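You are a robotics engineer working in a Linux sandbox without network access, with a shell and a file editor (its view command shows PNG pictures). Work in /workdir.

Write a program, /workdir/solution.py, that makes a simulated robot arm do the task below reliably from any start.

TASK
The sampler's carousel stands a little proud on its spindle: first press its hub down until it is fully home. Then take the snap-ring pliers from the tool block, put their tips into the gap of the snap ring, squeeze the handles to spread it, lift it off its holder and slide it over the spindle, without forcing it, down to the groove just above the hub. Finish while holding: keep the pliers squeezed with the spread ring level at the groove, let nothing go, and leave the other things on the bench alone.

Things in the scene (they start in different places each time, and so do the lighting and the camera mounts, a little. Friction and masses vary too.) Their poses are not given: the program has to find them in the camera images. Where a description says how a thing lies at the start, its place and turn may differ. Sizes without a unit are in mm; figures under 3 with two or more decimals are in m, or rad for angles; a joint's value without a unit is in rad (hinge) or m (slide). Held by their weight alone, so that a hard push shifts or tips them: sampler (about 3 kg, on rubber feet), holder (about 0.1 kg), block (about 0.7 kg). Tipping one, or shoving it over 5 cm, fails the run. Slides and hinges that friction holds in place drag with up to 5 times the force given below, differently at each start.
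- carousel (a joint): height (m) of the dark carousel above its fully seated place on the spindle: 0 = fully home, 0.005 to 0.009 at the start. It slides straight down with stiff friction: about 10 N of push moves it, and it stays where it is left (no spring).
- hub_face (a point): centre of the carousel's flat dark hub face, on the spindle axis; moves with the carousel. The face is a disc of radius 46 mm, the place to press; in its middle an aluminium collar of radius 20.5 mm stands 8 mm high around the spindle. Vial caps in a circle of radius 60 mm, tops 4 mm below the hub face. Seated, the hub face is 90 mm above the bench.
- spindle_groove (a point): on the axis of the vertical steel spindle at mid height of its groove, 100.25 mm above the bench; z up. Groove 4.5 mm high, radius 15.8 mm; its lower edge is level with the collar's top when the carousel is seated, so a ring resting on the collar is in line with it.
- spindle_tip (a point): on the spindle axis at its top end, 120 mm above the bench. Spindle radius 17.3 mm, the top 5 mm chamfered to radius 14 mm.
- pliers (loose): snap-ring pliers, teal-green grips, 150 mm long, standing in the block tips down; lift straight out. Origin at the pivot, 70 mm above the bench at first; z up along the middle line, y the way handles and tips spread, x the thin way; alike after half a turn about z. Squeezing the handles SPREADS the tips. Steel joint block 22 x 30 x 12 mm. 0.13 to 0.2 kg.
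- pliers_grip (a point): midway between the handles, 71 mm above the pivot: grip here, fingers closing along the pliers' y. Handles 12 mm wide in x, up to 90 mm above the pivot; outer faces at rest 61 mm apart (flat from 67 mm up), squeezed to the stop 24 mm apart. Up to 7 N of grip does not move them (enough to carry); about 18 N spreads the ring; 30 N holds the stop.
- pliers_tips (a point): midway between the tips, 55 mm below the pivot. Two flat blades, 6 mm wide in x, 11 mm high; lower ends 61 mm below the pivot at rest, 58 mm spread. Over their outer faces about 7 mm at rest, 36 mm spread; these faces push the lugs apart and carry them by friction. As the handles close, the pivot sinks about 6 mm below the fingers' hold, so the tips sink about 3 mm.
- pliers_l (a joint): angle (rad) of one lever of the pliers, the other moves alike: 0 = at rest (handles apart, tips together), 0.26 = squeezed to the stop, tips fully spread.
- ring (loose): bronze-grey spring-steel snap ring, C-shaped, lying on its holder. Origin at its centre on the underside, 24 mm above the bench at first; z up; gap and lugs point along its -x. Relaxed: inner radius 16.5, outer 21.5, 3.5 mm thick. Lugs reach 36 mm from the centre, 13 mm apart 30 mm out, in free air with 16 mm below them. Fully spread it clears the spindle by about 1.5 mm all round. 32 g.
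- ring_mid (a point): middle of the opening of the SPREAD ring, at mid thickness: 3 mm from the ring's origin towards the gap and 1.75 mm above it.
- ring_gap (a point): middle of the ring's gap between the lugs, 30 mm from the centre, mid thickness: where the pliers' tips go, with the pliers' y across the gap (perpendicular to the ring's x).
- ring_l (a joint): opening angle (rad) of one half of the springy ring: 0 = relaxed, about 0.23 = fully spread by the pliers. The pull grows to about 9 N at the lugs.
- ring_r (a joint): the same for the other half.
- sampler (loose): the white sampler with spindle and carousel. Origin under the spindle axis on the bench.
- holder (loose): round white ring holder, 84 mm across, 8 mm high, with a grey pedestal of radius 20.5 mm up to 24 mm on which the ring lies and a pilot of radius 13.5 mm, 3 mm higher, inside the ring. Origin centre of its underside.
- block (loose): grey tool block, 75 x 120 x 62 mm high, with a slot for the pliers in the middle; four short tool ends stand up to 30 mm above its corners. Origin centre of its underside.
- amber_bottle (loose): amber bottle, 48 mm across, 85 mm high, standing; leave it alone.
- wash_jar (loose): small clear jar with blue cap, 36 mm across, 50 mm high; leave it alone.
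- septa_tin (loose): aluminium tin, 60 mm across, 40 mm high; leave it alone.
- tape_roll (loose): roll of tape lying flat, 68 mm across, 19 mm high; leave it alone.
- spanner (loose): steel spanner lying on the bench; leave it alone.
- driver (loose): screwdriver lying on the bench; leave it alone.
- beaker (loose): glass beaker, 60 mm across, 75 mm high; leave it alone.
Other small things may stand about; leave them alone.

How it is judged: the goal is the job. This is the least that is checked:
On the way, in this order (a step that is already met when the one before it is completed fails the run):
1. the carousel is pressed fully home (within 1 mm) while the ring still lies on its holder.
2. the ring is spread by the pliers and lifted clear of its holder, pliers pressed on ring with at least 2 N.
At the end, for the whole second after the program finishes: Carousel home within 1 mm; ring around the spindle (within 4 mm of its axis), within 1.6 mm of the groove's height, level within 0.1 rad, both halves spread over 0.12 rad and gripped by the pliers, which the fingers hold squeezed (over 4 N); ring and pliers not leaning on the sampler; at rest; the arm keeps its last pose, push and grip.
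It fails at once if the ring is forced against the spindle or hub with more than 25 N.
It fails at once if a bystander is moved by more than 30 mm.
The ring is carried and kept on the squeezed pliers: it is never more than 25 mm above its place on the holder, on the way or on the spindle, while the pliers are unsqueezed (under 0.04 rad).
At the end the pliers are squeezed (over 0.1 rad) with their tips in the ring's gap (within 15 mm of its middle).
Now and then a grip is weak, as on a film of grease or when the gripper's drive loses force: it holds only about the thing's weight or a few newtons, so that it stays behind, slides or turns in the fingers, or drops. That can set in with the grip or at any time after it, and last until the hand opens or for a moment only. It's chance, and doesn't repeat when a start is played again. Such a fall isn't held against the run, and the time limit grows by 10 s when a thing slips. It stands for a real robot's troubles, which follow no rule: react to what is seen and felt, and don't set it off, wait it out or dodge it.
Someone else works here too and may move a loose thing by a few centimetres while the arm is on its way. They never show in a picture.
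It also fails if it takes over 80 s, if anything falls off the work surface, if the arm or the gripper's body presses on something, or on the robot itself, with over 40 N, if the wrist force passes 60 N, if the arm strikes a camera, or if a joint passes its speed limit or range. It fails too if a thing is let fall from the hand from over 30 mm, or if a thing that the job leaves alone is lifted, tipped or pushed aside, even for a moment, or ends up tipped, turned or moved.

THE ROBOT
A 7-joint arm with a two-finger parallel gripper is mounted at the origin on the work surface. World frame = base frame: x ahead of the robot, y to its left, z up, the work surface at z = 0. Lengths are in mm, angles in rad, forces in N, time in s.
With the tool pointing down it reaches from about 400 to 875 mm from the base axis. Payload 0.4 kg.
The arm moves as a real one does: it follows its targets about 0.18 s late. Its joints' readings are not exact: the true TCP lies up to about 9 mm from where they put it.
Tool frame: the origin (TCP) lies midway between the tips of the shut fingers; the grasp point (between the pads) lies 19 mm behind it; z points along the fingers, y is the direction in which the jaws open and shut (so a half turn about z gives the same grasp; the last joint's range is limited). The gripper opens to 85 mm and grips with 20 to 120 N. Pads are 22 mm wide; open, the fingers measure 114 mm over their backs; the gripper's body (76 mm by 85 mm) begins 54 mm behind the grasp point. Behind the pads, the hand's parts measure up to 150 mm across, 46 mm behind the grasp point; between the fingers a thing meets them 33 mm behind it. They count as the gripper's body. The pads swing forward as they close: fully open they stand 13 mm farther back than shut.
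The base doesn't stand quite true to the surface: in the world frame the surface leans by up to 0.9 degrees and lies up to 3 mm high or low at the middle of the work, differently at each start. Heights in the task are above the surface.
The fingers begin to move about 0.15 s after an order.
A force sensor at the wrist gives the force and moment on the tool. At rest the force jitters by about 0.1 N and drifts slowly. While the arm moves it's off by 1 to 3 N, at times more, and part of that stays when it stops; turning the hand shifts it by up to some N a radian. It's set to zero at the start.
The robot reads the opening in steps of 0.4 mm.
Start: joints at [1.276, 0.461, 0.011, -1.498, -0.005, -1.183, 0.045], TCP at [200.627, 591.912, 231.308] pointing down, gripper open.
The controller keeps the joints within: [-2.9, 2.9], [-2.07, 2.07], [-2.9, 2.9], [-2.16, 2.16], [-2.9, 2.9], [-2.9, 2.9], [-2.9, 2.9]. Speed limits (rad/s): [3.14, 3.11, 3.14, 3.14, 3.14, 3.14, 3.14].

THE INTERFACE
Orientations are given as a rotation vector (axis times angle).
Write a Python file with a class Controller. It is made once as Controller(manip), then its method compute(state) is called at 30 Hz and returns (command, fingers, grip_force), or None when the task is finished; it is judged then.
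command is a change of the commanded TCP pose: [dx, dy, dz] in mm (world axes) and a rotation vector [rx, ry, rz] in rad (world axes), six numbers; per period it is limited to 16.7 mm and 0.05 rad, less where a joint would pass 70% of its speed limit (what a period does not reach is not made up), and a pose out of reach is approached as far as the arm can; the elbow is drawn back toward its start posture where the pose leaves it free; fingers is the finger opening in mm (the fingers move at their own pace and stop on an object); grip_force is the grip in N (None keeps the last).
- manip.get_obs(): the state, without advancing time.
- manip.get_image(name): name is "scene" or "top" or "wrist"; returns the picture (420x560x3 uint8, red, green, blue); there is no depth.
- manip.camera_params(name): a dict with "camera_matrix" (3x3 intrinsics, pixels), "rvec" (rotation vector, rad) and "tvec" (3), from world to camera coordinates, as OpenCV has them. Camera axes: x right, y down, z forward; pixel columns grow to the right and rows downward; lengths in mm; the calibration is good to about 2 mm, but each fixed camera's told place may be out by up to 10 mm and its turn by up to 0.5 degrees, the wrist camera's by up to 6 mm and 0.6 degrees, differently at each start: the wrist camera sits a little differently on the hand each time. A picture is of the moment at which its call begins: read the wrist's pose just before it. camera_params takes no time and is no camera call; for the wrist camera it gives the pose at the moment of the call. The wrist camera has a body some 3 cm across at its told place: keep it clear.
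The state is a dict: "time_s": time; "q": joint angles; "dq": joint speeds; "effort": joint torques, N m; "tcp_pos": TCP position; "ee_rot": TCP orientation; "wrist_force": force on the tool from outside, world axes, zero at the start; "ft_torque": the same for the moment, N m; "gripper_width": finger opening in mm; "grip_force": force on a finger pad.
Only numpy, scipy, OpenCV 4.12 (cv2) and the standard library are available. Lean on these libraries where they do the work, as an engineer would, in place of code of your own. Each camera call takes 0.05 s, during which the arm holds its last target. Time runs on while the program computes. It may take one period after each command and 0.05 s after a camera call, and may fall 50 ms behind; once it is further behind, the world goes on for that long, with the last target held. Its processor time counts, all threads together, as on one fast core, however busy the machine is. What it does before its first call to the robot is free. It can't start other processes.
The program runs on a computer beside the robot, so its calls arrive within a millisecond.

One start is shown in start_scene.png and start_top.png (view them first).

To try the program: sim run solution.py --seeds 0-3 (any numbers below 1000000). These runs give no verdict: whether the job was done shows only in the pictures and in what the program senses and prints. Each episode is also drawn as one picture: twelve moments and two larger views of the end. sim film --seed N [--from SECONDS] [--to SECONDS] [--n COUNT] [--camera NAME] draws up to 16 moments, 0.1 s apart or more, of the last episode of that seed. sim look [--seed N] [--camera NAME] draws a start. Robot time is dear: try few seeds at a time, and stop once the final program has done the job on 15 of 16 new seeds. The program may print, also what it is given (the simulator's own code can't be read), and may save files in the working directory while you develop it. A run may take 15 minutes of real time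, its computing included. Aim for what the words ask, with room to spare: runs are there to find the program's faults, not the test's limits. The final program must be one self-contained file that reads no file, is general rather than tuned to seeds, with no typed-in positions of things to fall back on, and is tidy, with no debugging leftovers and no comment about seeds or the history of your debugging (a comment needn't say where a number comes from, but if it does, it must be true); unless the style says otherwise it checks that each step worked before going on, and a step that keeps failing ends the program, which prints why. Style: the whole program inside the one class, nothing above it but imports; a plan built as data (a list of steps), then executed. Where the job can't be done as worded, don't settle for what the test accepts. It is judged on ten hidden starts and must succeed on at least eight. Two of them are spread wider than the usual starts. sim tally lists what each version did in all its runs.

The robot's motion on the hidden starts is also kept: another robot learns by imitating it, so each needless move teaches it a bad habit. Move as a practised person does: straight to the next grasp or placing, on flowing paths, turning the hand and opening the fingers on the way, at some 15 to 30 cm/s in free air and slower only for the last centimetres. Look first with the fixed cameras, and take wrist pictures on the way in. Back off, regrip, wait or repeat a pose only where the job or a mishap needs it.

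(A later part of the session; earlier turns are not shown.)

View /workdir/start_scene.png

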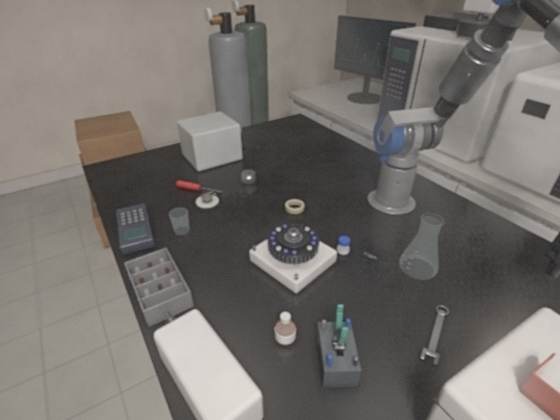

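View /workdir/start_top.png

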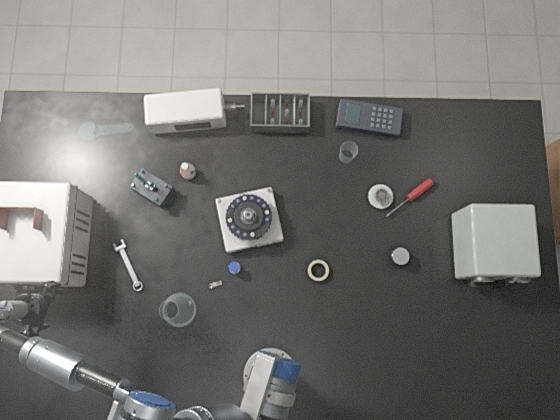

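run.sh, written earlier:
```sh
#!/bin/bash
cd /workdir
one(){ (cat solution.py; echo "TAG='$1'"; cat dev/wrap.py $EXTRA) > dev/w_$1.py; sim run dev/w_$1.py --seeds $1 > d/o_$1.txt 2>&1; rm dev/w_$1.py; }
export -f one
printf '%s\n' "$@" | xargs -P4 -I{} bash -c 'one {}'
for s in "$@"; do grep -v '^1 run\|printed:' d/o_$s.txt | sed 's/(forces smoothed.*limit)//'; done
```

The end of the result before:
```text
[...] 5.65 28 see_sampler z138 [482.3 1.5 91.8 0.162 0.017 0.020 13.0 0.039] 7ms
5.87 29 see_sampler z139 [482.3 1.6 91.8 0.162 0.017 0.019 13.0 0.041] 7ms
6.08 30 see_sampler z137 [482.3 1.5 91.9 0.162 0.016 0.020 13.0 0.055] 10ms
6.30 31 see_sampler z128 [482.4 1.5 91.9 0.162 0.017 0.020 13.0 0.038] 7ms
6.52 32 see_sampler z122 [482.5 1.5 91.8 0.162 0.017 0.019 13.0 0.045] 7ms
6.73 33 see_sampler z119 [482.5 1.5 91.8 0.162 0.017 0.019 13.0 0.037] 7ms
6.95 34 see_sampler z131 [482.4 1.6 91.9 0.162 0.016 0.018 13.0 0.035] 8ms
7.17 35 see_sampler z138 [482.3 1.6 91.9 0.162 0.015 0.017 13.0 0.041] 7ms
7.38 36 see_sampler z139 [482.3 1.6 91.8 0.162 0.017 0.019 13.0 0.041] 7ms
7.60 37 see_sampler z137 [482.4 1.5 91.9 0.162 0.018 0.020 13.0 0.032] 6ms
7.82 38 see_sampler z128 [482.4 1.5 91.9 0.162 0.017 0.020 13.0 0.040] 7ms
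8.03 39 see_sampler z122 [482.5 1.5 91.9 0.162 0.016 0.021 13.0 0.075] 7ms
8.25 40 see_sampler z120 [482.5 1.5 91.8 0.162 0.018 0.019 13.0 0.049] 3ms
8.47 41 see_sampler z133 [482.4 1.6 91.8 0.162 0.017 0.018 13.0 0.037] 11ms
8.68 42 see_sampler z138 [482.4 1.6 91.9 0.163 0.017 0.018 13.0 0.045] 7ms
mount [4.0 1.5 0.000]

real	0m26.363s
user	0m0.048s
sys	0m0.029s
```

```bash
cd /workdir; python3 - <<'E'
s=open('solution.py').read()
s=s.replace("""self.sampler = self._thing(fit.x[:4], view.time, self._place(fit.x, np.array([0, 0, 1.0])) - fit.x[:3])""","""self.sampler.pose, self.sampler.seen = fit.x[:4].copy(), view.time
            self.sampler.axis = self._place(fit.x, np.array([0, 0, 1.0])) - fit.x[:3]""")
s=s.replace("self.pliers = self._thing(np.r_[grip[:2], pose[2], yaw], view.time)","self.pliers.pose, self.pliers.seen = np.r_[grip[:2], pose[2], yaw], view.time")
s=s.replace("self.ring = self._thing(pose[:4], view.time)","self.ring.pose, self.ring.seen = pose[:4], view.time")
s=s.replace("def _thing(pose, seen=-np.inf, axis=(0.0, 0.0, 1.0)):","def _thing(pose):").replace("seen=seen, axis=np.array(axis))","seen=-np.inf, axis=np.array([0.0, 0.0, 1.0]))")
open('solution.py','w').write(s)
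E
dev/run.sh 0; python3 -m dev.ev 0
```

```text
seed 0: stopped at 31.04 s: the program stopped with an error, or used up its computing time (31.04 s, 0.07 s of it while the program computed)
  peaks : {'wrist_N': 26.51, 'joint_speed': 0.55}
    Traceback (most recent call last):
      File "/workdir/dev/w_0.py", line 761, in compute
        r=super().compute(st)
      File "/workdir/dev/w_0.py", line 82, in compute
        next(self.runner)
        ~~~~^^^^^^^^^^^^^
      File "/workdir/dev/w_0.py", line 99, in _execute
        yield from step()
      File "/workdir/dev/w_0.py", line 751, in g
        s._step=n; yield from f()
                   ^^^^^^^^^^^^^^
      File "/workdir/dev/w_0.py", line 243, in _fit_ring
        for _ in self._approach(goal, self.sampler, look, cruise=275, hover=25, slack=0.7, creep=16, leave=205):
                 ~~~~~~~~~~~~~~^^^^^^^^^^^^^^^^^^^^^^^^^^^^^^^^^^^^^^^^^^^^^^^^^^^^^^^^^^^^^^^^^^^^^^^^^^^^^^^^
      File "/workdir/dev/w_0.py", line 283, in _approach
        self._glance(look)
        ~~~~~~~~~~~~^^^^^^
      File "/workdir/dev/w_0.py", line 419, in _glance
        look(self._view("wrist"))
             ~~~~~~~~~~^^^^^^^^^
      File "/workdir/dev/w_0.py", line 406, in _view
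        image = cv2.GaussianBlur(self.manip.get_image(name).astype(np.float32), (0, 0), 0.7)
                                 ~~~~~~~~~~~~~~~~~~~~^^^^^^
      File "/workdir/dev/w_0.py", line 744, in get_image
        s._shots.append(0); pickle.dump(('shot',(s._step,n,st,p,im,s.mount.copy())),s._f); return im
                            ~~~~~~~~~~~^^^^^^^^^^^^^^^^^^^^^^^^^^^^^^^^^^^^^^^^^^^^^^^^^^
    OSError: [Errno 27] File too large
    30.1 s, fit ring: the hand did not settle
seed 0 drawn, picture: /workdir/pics/film_8_0.png
0.00 1 spot_sampler z231 [492.0 0.000 93.0 0.000] 39ms
0.00 1 spot_ring z231 [424.0 306.7 25.8 -0.873] 67ms
0.00 1 spot_pliers z231 [538.5 -343.5 70.0 0.524] 27ms
2.17 12 see_sampler z251 [483.2 0.567 91.4 0.162 0.008 0.016 13.0 0.042] 7ms
2.39 13 see_sampler z251 [482.6 0.865 91.4 0.162 0.009 0.017 13.0 0.082] 8ms
2.61 14 see_sampler z241 [482.1 1.2 91.4 0.162 0.012 0.018 13.0 0.051] 7ms
2.83 15 see_sampler z205 [481.9 1.5 91.7 0.162 0.016 0.015 13.0 0.041] 7ms
3.04 16 see_sampler z169 [482.0 1.6 91.7 0.162 0.016 0.018 13.0 0.044] 6ms
3.26 17 see_sampler z148 [482.2 1.5 91.9 0.162 0.015 0.018 13.0 0.057] 7ms
3.48 18 see_sampler z136 [482.3 1.5 91.9 0.162 0.015 0.017 13.0 0.055] 11ms
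3.69 19 see_sampler z129 [482.4 1.5 91.8 0.162 0.017 0.018 13.0 0.048] 8ms
3.91 20 see_sampler z124 [482.5 1.4 91.8 0.162 0.016 0.019 13.0 0.059] 7ms
4.12 21 see_sampler z118 [482.5 1.4 91.8 0.162 0.018 0.019 13.0 0.045] 7ms
4.34 22 see_sampler z113 [482.6 1.4 91.8 0.162 0.018 0.019 13.0 0.070] 11ms
6.19 23 see_sampler z88 [482.7 1.3 86.4 0.162 0.017 0.020 13.0 0.039] 7ms
6.19 23 carousel_height z88 -0.9999999999999982 0ms
7.34 28 see_pliers z204 [537.1 -340.6 58.0 0.476 0.014 0.026 1.1 0.422] 21ms
7.56 29 see_pliers z205 [537.6 -338.3 60.7 0.473 0.009 0.019 1.0 0.480] 11ms
7.78 30 see_pliers z204 [539.3 -333.4 65.5 0.441 0.041 -0.004 0.075 0.546] 20ms
7.99 31 see_pliers z190 [539.0 -334.8 63.5 0.454 0.031 -0.005 0.474 0.285] 13ms
8.21 32 see_pliers z165 [539.2 -335.4 63.9 0.457 0.028 -0.003 0.030 0.371] 15ms
8.43 33 see_pliers z158 [539.1 -335.5 64.2 0.457 0.029 0.003 0.008 0.306] 11ms
8.64 34 see_pliers z153 [539.0 -335.7 63.9 0.454 0.029 0.004 -0.070 0.334] 12ms
8.86 35 see_pliers z142 [538.9 -335.7 63.3 0.446 0.032 0.002 -0.192 0.289] 15ms
9.07 36 see_pliers z133 [539.0 -335.8 63.2 0.446 0.031 0.002 -0.271 0.328] 16ms
9.29 37 see_pliers z124 [538.9 -335.8 63.2 0.447 0.033 0.004 -0.397 0.340] 15ms
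9.61 38 see_pliers z112 [538.3 -335.7 63.1 0.449 0.032 0.006 -0.655 0.403] 11ms
9.99 39 see_held_pliers z109 [0.213 2.2 -43.7 0.019 0.026 0.014 -1.0 0.577] 11ms
10.21 40 see_held_pliers z110 [-0.028 2.2 -44.6 0.018 0.025 0.013 -0.832 0.444] 7ms
10.43 41 see_held_pliers z137 [-0.059 2.7 -44.5 0.010 0.033 0.013 -0.875 0.611] 7ms
10.64 42 see_held_pliers z181 [0.112 2.8 -44.4 0.012 0.034 0.009 -0.820 0.577] 7ms
10.86 43 see_held_pliers z225 [-0.580 2.6 -44.7 0.017 0.032 0.019 -0.856 0.491] 9ms
11.07 44 see_held_pliers z258 [-0.189 2.1 -44.1 0.022 0.026 0.019 -1.0 0.370] 7ms
11.29 45 see_held_pliers z267 [-0.117 1.7 -43.8 0.008 0.023 0.016 -0.829 0.281] 11ms
11.51 46 see_held_pliers z269 [-0.443 1.8 -44.1 0.010 0.023 0.021 -0.764 0.364] 12ms
11.72 47 see_held_pliers z270 [-1.2 2.8 -45.4 0.009 0.035 0.026 -0.512 0.517] 3ms
11.94 48 see_held_pliers z270 [-1.8 2.6 -44.7 0.016 0.036 0.044 -1.3 0.756] 7ms
12.16 49 see_held_pliers z270 [-1.3 2.7 -43.5 0.005 0.039 0.040 -1.3 0.492] 11ms
12.38 50 see_held_pliers z270 [-1.1 2.4 -43.8 -0.001 0.035 0.034 -1.2 0.394] 11ms
12.59 51 see_held_pliers z270 [-1.1 2.4 -43.6 0.005 0.034 0.036 -1.5 0.384] 15ms
12.81 52 see_held_pliers z270 [-0.953 2.5 -43.4 0.001 0.035 0.031 -1.5 0.495] 9ms
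13.03 53 see_held_pliers z263 [-1.0 2.6 -43.5 0.003 0.036 0.032 -1.3 0.591] 10ms
13.24 54 see_held_pliers z230 [-0.649 2.3 -43.5 0.013 0.033 0.029 -1.2 0.579] 7ms
13.24 54 see_tips z230 [-1.2 3.6 -101.1 0.690] 0ms
13.46 55 see_held_pliers z189 [-0.699 2.3 -43.3 0.013 0.034 0.032 -1.4 0.495] 11ms
13.46 55 see_ring z189 [411.2 306.7 10.0 411.0 305.8 27.7 -0.677 0.000 -0.000 -0.025 0.864 2.1] 27ms
13.46 55 see_tips z189 [-1.2 3.4 -101.1 0.339] 0ms
13.68 56 see_held_pliers z161 [-0.789 2.2 -43.4 0.008 0.033 0.033 -1.4 0.606] 10ms
13.68 56 see_ring z161 [411.0 306.8 8.6 410.7 306.0 26.3 -0.677 -0.000 -0.000 -0.025 0.864 2.5] 31ms
13.68 56 see_tips z161 [-1.8 3.6 -101.1 0.383] 0ms
13.89 57 see_held_pliers z149 [-1.1 2.4 -43.8 0.013 0.033 0.034 -1.3 0.634] 11ms
13.89 57 see_ring z149 [410.8 306.9 8.3 410.3 306.3 26.0 -0.763 -0.000 0.000 0.011 0.773 2.7] 35ms
13.89 57 see_tips z149 [-1.8 3.6 -101.1 0.512] 3ms
14.11 58 see_held_pliers z145 [-1.3 2.6 -43.8 0.018 0.036 0.038 -1.4 0.568] 11ms
14.11 58 see_ring z145 [410.8 306.9 8.4 410.3 306.2 26.1 -0.757 -0.000 0.000 0.012 0.818 2.7] 30ms
14.11 58 see_tips z145 [-1.8 3.6 -101.1 0.546] 0ms
14.32 59 see_held_pliers z141 [-1.1 2.5 -43.6 0.020 0.035 0.037 -1.5 0.606] 8ms
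14.32 59 see_ring z141 [410.8 306.9 8.2 410.4 306.2 25.9 -0.756 -0.000 0.000 0.012 0.841 2.9] 27ms
14.32 59 see_tips z141 [-1.8 3.6 -101.1 0.507] 0ms
14.54 60 see_held_pliers z140 [-1.1 2.5 -43.6 0.019 0.035 0.037 -1.5 0.648] 11ms
14.54 60 see_ring z140 [410.8 306.9 8.0 410.4 306.2 25.8 -0.759 -0.000 0.000 0.012 0.841 2.8] 24ms
14.54 60 see_tips z140 [-1.8 3.6 -101.1 0.503] 4ms
14.76 61 see_held_pliers z141 [-1.0 2.3 -43.5 0.009 0.032 0.034 -1.4 0.683] 12ms
14.76 61 see_ring z141 [410.8 306.9 8.2 410.4 306.2 25.9 -0.756 -0.000 0.000 0.012 0.818 2.8] 27ms
14.76 61 see_tips z141 [-1.8 3.6 -101.1 0.551] 0ms
14.97 62 see_held_pliers z141 [-1.2 2.5 -43.6 0.014 0.035 0.037 -1.4 0.640] 7ms
14.97 62 see_ring z141 [410.8 306.9 8.1 410.4 306.1 25.9 -0.758 -0.000 0.000 0.012 0.795 2.8] 27ms
14.97 62 see_tips z141 [-1.8 3.6 -101.1 0.533] 4ms
15.19 63 see_held_pliers z141 [-1.1 2.4 -43.6 0.012 0.033 0.036 -1.4 0.666] 11ms
15.19 63 see_ring z141 [410.8 306.9 8.2 410.4 306.2 25.9 -0.755 -0.000 0.000 0.012 0.818 2.8] 27ms
15.19 63 see_tips z141 [-1.8 3.6 -101.1 0.539] 0ms
15.41 64 see_held_pliers z141 [-1.0 2.4 -43.5 0.011 0.033 0.034 -1.4 0.612] 10ms
15.41 64 see_ring z141 [410.8 306.9 8.2 410.4 306.2 25.9 -0.758 -0.000 0.000 0.013 0.773 2.7] 30ms
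15.41 64 see_tips z141 [-1.8 3.6 -101.1 0.539] 4ms
15.62 65 see_held_pliers z141 [-1.2 2.4 -43.6 0.013 0.034 0.036 -1.4 0.605] 11ms
15.62 65 see_ring z141 [410.8 306.9 8.2 410.4 306.2 26.0 -0.755 -0.000 0.000 0.012 0.795 2.8] 23ms
15.62 65 see_tips z141 [-1.8 3.6 -101.1 0.543] 3ms
15.84 66 see_held_pliers z141 [-1.2 2.3 -43.6 0.012 0.033 0.036 -1.3 0.586] 11ms
15.84 66 see_ring z141 [410.8 306.9 8.3 410.4 306.0 26.0 -0.759 -0.000 0.000 0.013 0.795 2.8] 24ms
15.84 66 see_tips z141 [-1.8 3.6 -101.1 0.516] 0ms
16.06 67 see_held_pliers z141 [-1.1 2.3 -43.7 0.007 0.032 0.033 -1.3 0.611] 11ms
16.06 67 see_ring z141 [410.8 306.9 8.3 410.5 306.2 26.0 -0.754 -0.000 0.000 0.012 0.818 2.8] 31ms
16.06 67 see_tips z141 [-1.8 3.6 -101.1 0.502] 0ms
16.27 68 see_held_pliers z141 [-1.2 2.3 -43.6 0.005 0.032 0.034 -1.3 0.650] 7ms
16.27 68 see_ring z141 [410.8 306.8 8.3 410.5 306.1 26.0 -0.755 -0.000 0.000 0.012 0.795 2.8] 27ms
16.27 68 see_tips z141 [-1.8 3.6 -101.1 0.493] 0ms
16.49 69 see_held_pliers z140 [-1.1 2.3 -43.6 0.007 0.032 0.033 -1.3 0.652] 7ms
16.49 69 see_ring z140 [410.8 306.9 8.2 410.5 306.1 26.0 -0.754 -0.000 0.000 0.013 0.818 2.8] 32ms
16.49 69 see_tips z140 [-1.8 3.6 -101.1 0.499] 3ms
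16.71 70 see_held_pliers z137 [-1.2 2.4 -43.7 0.011 0.034 0.036 -1.3 0.731] 11ms
16.71 70 see_ring z137 [410.8 306.8 8.1 410.4 306.1 25.8 -0.755 -0.000 0.000 0.012 0.841 2.9] 27ms
16.71 70 see_tips z137 [-2.0 3.8 -101.1 0.535] 3ms
16.93 71 see_held_pliers z134 [-1.2 2.3 -43.6 0.005 0.033 0.035 -1.4 0.670] 7ms
16.93 71 see_ring z134 [410.8 306.8 7.8 410.3 306.1 25.6 -0.757 -0.000 0.000 0.013 0.795 2.9] 23ms
16.93 71 see_tips z134 [-2.0 3.8 -101.1 0.556] 3ms
17.34 72 see_ring z127 [410.8 306.8 7.6 410.4 306.2 25.3 -0.750 -0.000 0.000 0.012 0.909 3.0] 27ms
19.06 73 see_held_ring z150 [23.9 6.2 -109.3 0.009 -0.000 0.000 0.249 0.864 3.0] 15ms
19.27 74 see_held_ring z183 [24.5 6.5 -109.3 0.029 -0.000 0.000 0.249 0.727 3.3] 11ms
19.49 75 see_held_ring z233 [24.4 6.3 -109.3 0.025 -0.000 0.000 0.243 0.864 3.1] 7ms
19.71 76 see_held_ring z266 [24.8 6.8 -109.3 0.046 -0.000 0.000 0.229 0.500 3.1] 7ms
19.93 77 see_held_ring z277 [25.1 5.9 -109.3 0.011 -0.000 0.000 0.233 0.773 2.4] 11ms
20.14 78 see_held_ring z279 [24.9 5.8 -109.3 0.016 -0.000 0.000 0.234 0.886 2.2] 11ms
20.36 79 see_held_ring z279 [24.6 6.1 -109.3 0.029 -0.000 0.000 0.242 0.841 2.5] 13ms
20.36 79 see_sampler z279 [484.0 1.7 83.4 0.163 0.013 0.003 13.0 0.057] 7ms
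20.57 80 see_held_ring z276 [24.1 6.3 -109.3 0.019 -0.000 0.000 0.244 0.727 2.8] 11ms
20.57 80 see_sampler z276 [483.6 2.0 84.0 0.163 0.020 0.008 13.0 0.070] 8ms
20.79 81 see_held_ring z259 [24.7 5.9 -109.3 0.020 -0.000 0.000 0.238 0.795 2.9] 13ms
20.79 81 see_sampler z259 [483.3 2.2 83.5 0.163 0.003 -0.004 11.0 0.100] 8ms
21.01 82 see_held_ring z242 [25.2 5.8 -109.3 0.010 -0.000 0.000 0.241 0.909 2.6] 11ms
21.01 82 see_sampler z242 [483.1 2.1 83.9 0.164 0.006 0.005 11.0 0.040] 3ms
21.23 83 see_held_ring z236 [25.2 6.0 -109.3 0.018 -0.000 0.000 0.241 0.659 2.7] 9ms
21.23 83 see_sampler z236 [483.2 2.1 84.1 0.163 0.008 0.005 11.0 0.049] 8ms
21.44 84 see_held_ring z231 [25.2 5.9 -109.3 0.013 -0.000 0.000 0.239 1.0 2.7] 11ms
21.44 84 see_sampler z231 [483.1 2.1 83.9 0.162 0.012 0.001 11.0 0.065] 7ms
21.66 85 see_held_ring z227 [25.2 6.0 -109.3 0.020 -0.000 0.000 0.240 0.909 2.6] 7ms
21.66 85 see_sampler z227 [483.1 2.0 83.9 0.163 0.016 0.001 11.0 0.043] 7ms
21.88 86 see_held_ring z224 [25.1 6.0 -109.3 0.019 -0.000 0.000 0.246 0.909 2.5] 7ms
21.88 86 see_sampler z224 [483.1 2.0 83.9 0.162 0.011 -0.001 11.0 0.057] 8ms
22.09 87 see_held_ring z220 [25.8 5.7 -109.3 0.009 -0.000 0.000 0.246 0.727 2.2] 7ms
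22.09 87 see_sampler z220 [483.2 2.0 84.0 0.163 0.018 0.010 11.0 0.065] 7ms
22.31 88 see_held_ring z217 [25.8 5.8 -109.3 0.019 -0.000 0.000 0.246 0.750 2.2] 10ms
22.31 88 see_sampler z217 [483.0 2.0 83.8 0.162 0.019 0.001 11.0 0.062] 7ms
30.12 89 see_held_ring z202 [25.0 6.7 -109.3 0.036 -0.000 0.000 0.276 0.682 2.4] 11ms
30.12 89 see_sampler z202 [483.1 1.9 84.0 0.163 0.016 0.009 11.0 0.081] 7ms
30.34 90 see_held_ring z203 [24.6 6.2 -109.3 0.024 0.000 0.000 0.267 0.659 2.6] 11ms
30.34 90 see_sampler z203 [483.1 1.9 84.0 0.163 0.018 0.004 11.0 0.068] 4ms
30.56 91 see_held_ring z222 [24.9 5.4 -109.3 0.002 0.000 0.000 0.229 0.591 2.8] 15ms
30.56 91 see_sampler z222 [483.1 2.1 83.9 0.163 0.019 -0.001 11.0 0.095] 3ms
30.77 92 see_held_ring z233 [25.0 5.3 -109.3 -0.001 0.000 0.000 0.230 0.705 2.6] 15ms
30.77 92 see_sampler z233 [483.2 2.2 83.8 0.163 0.012 0.000 11.0 0.090] 7ms
mount [3.5 2.0 -2.4]
```

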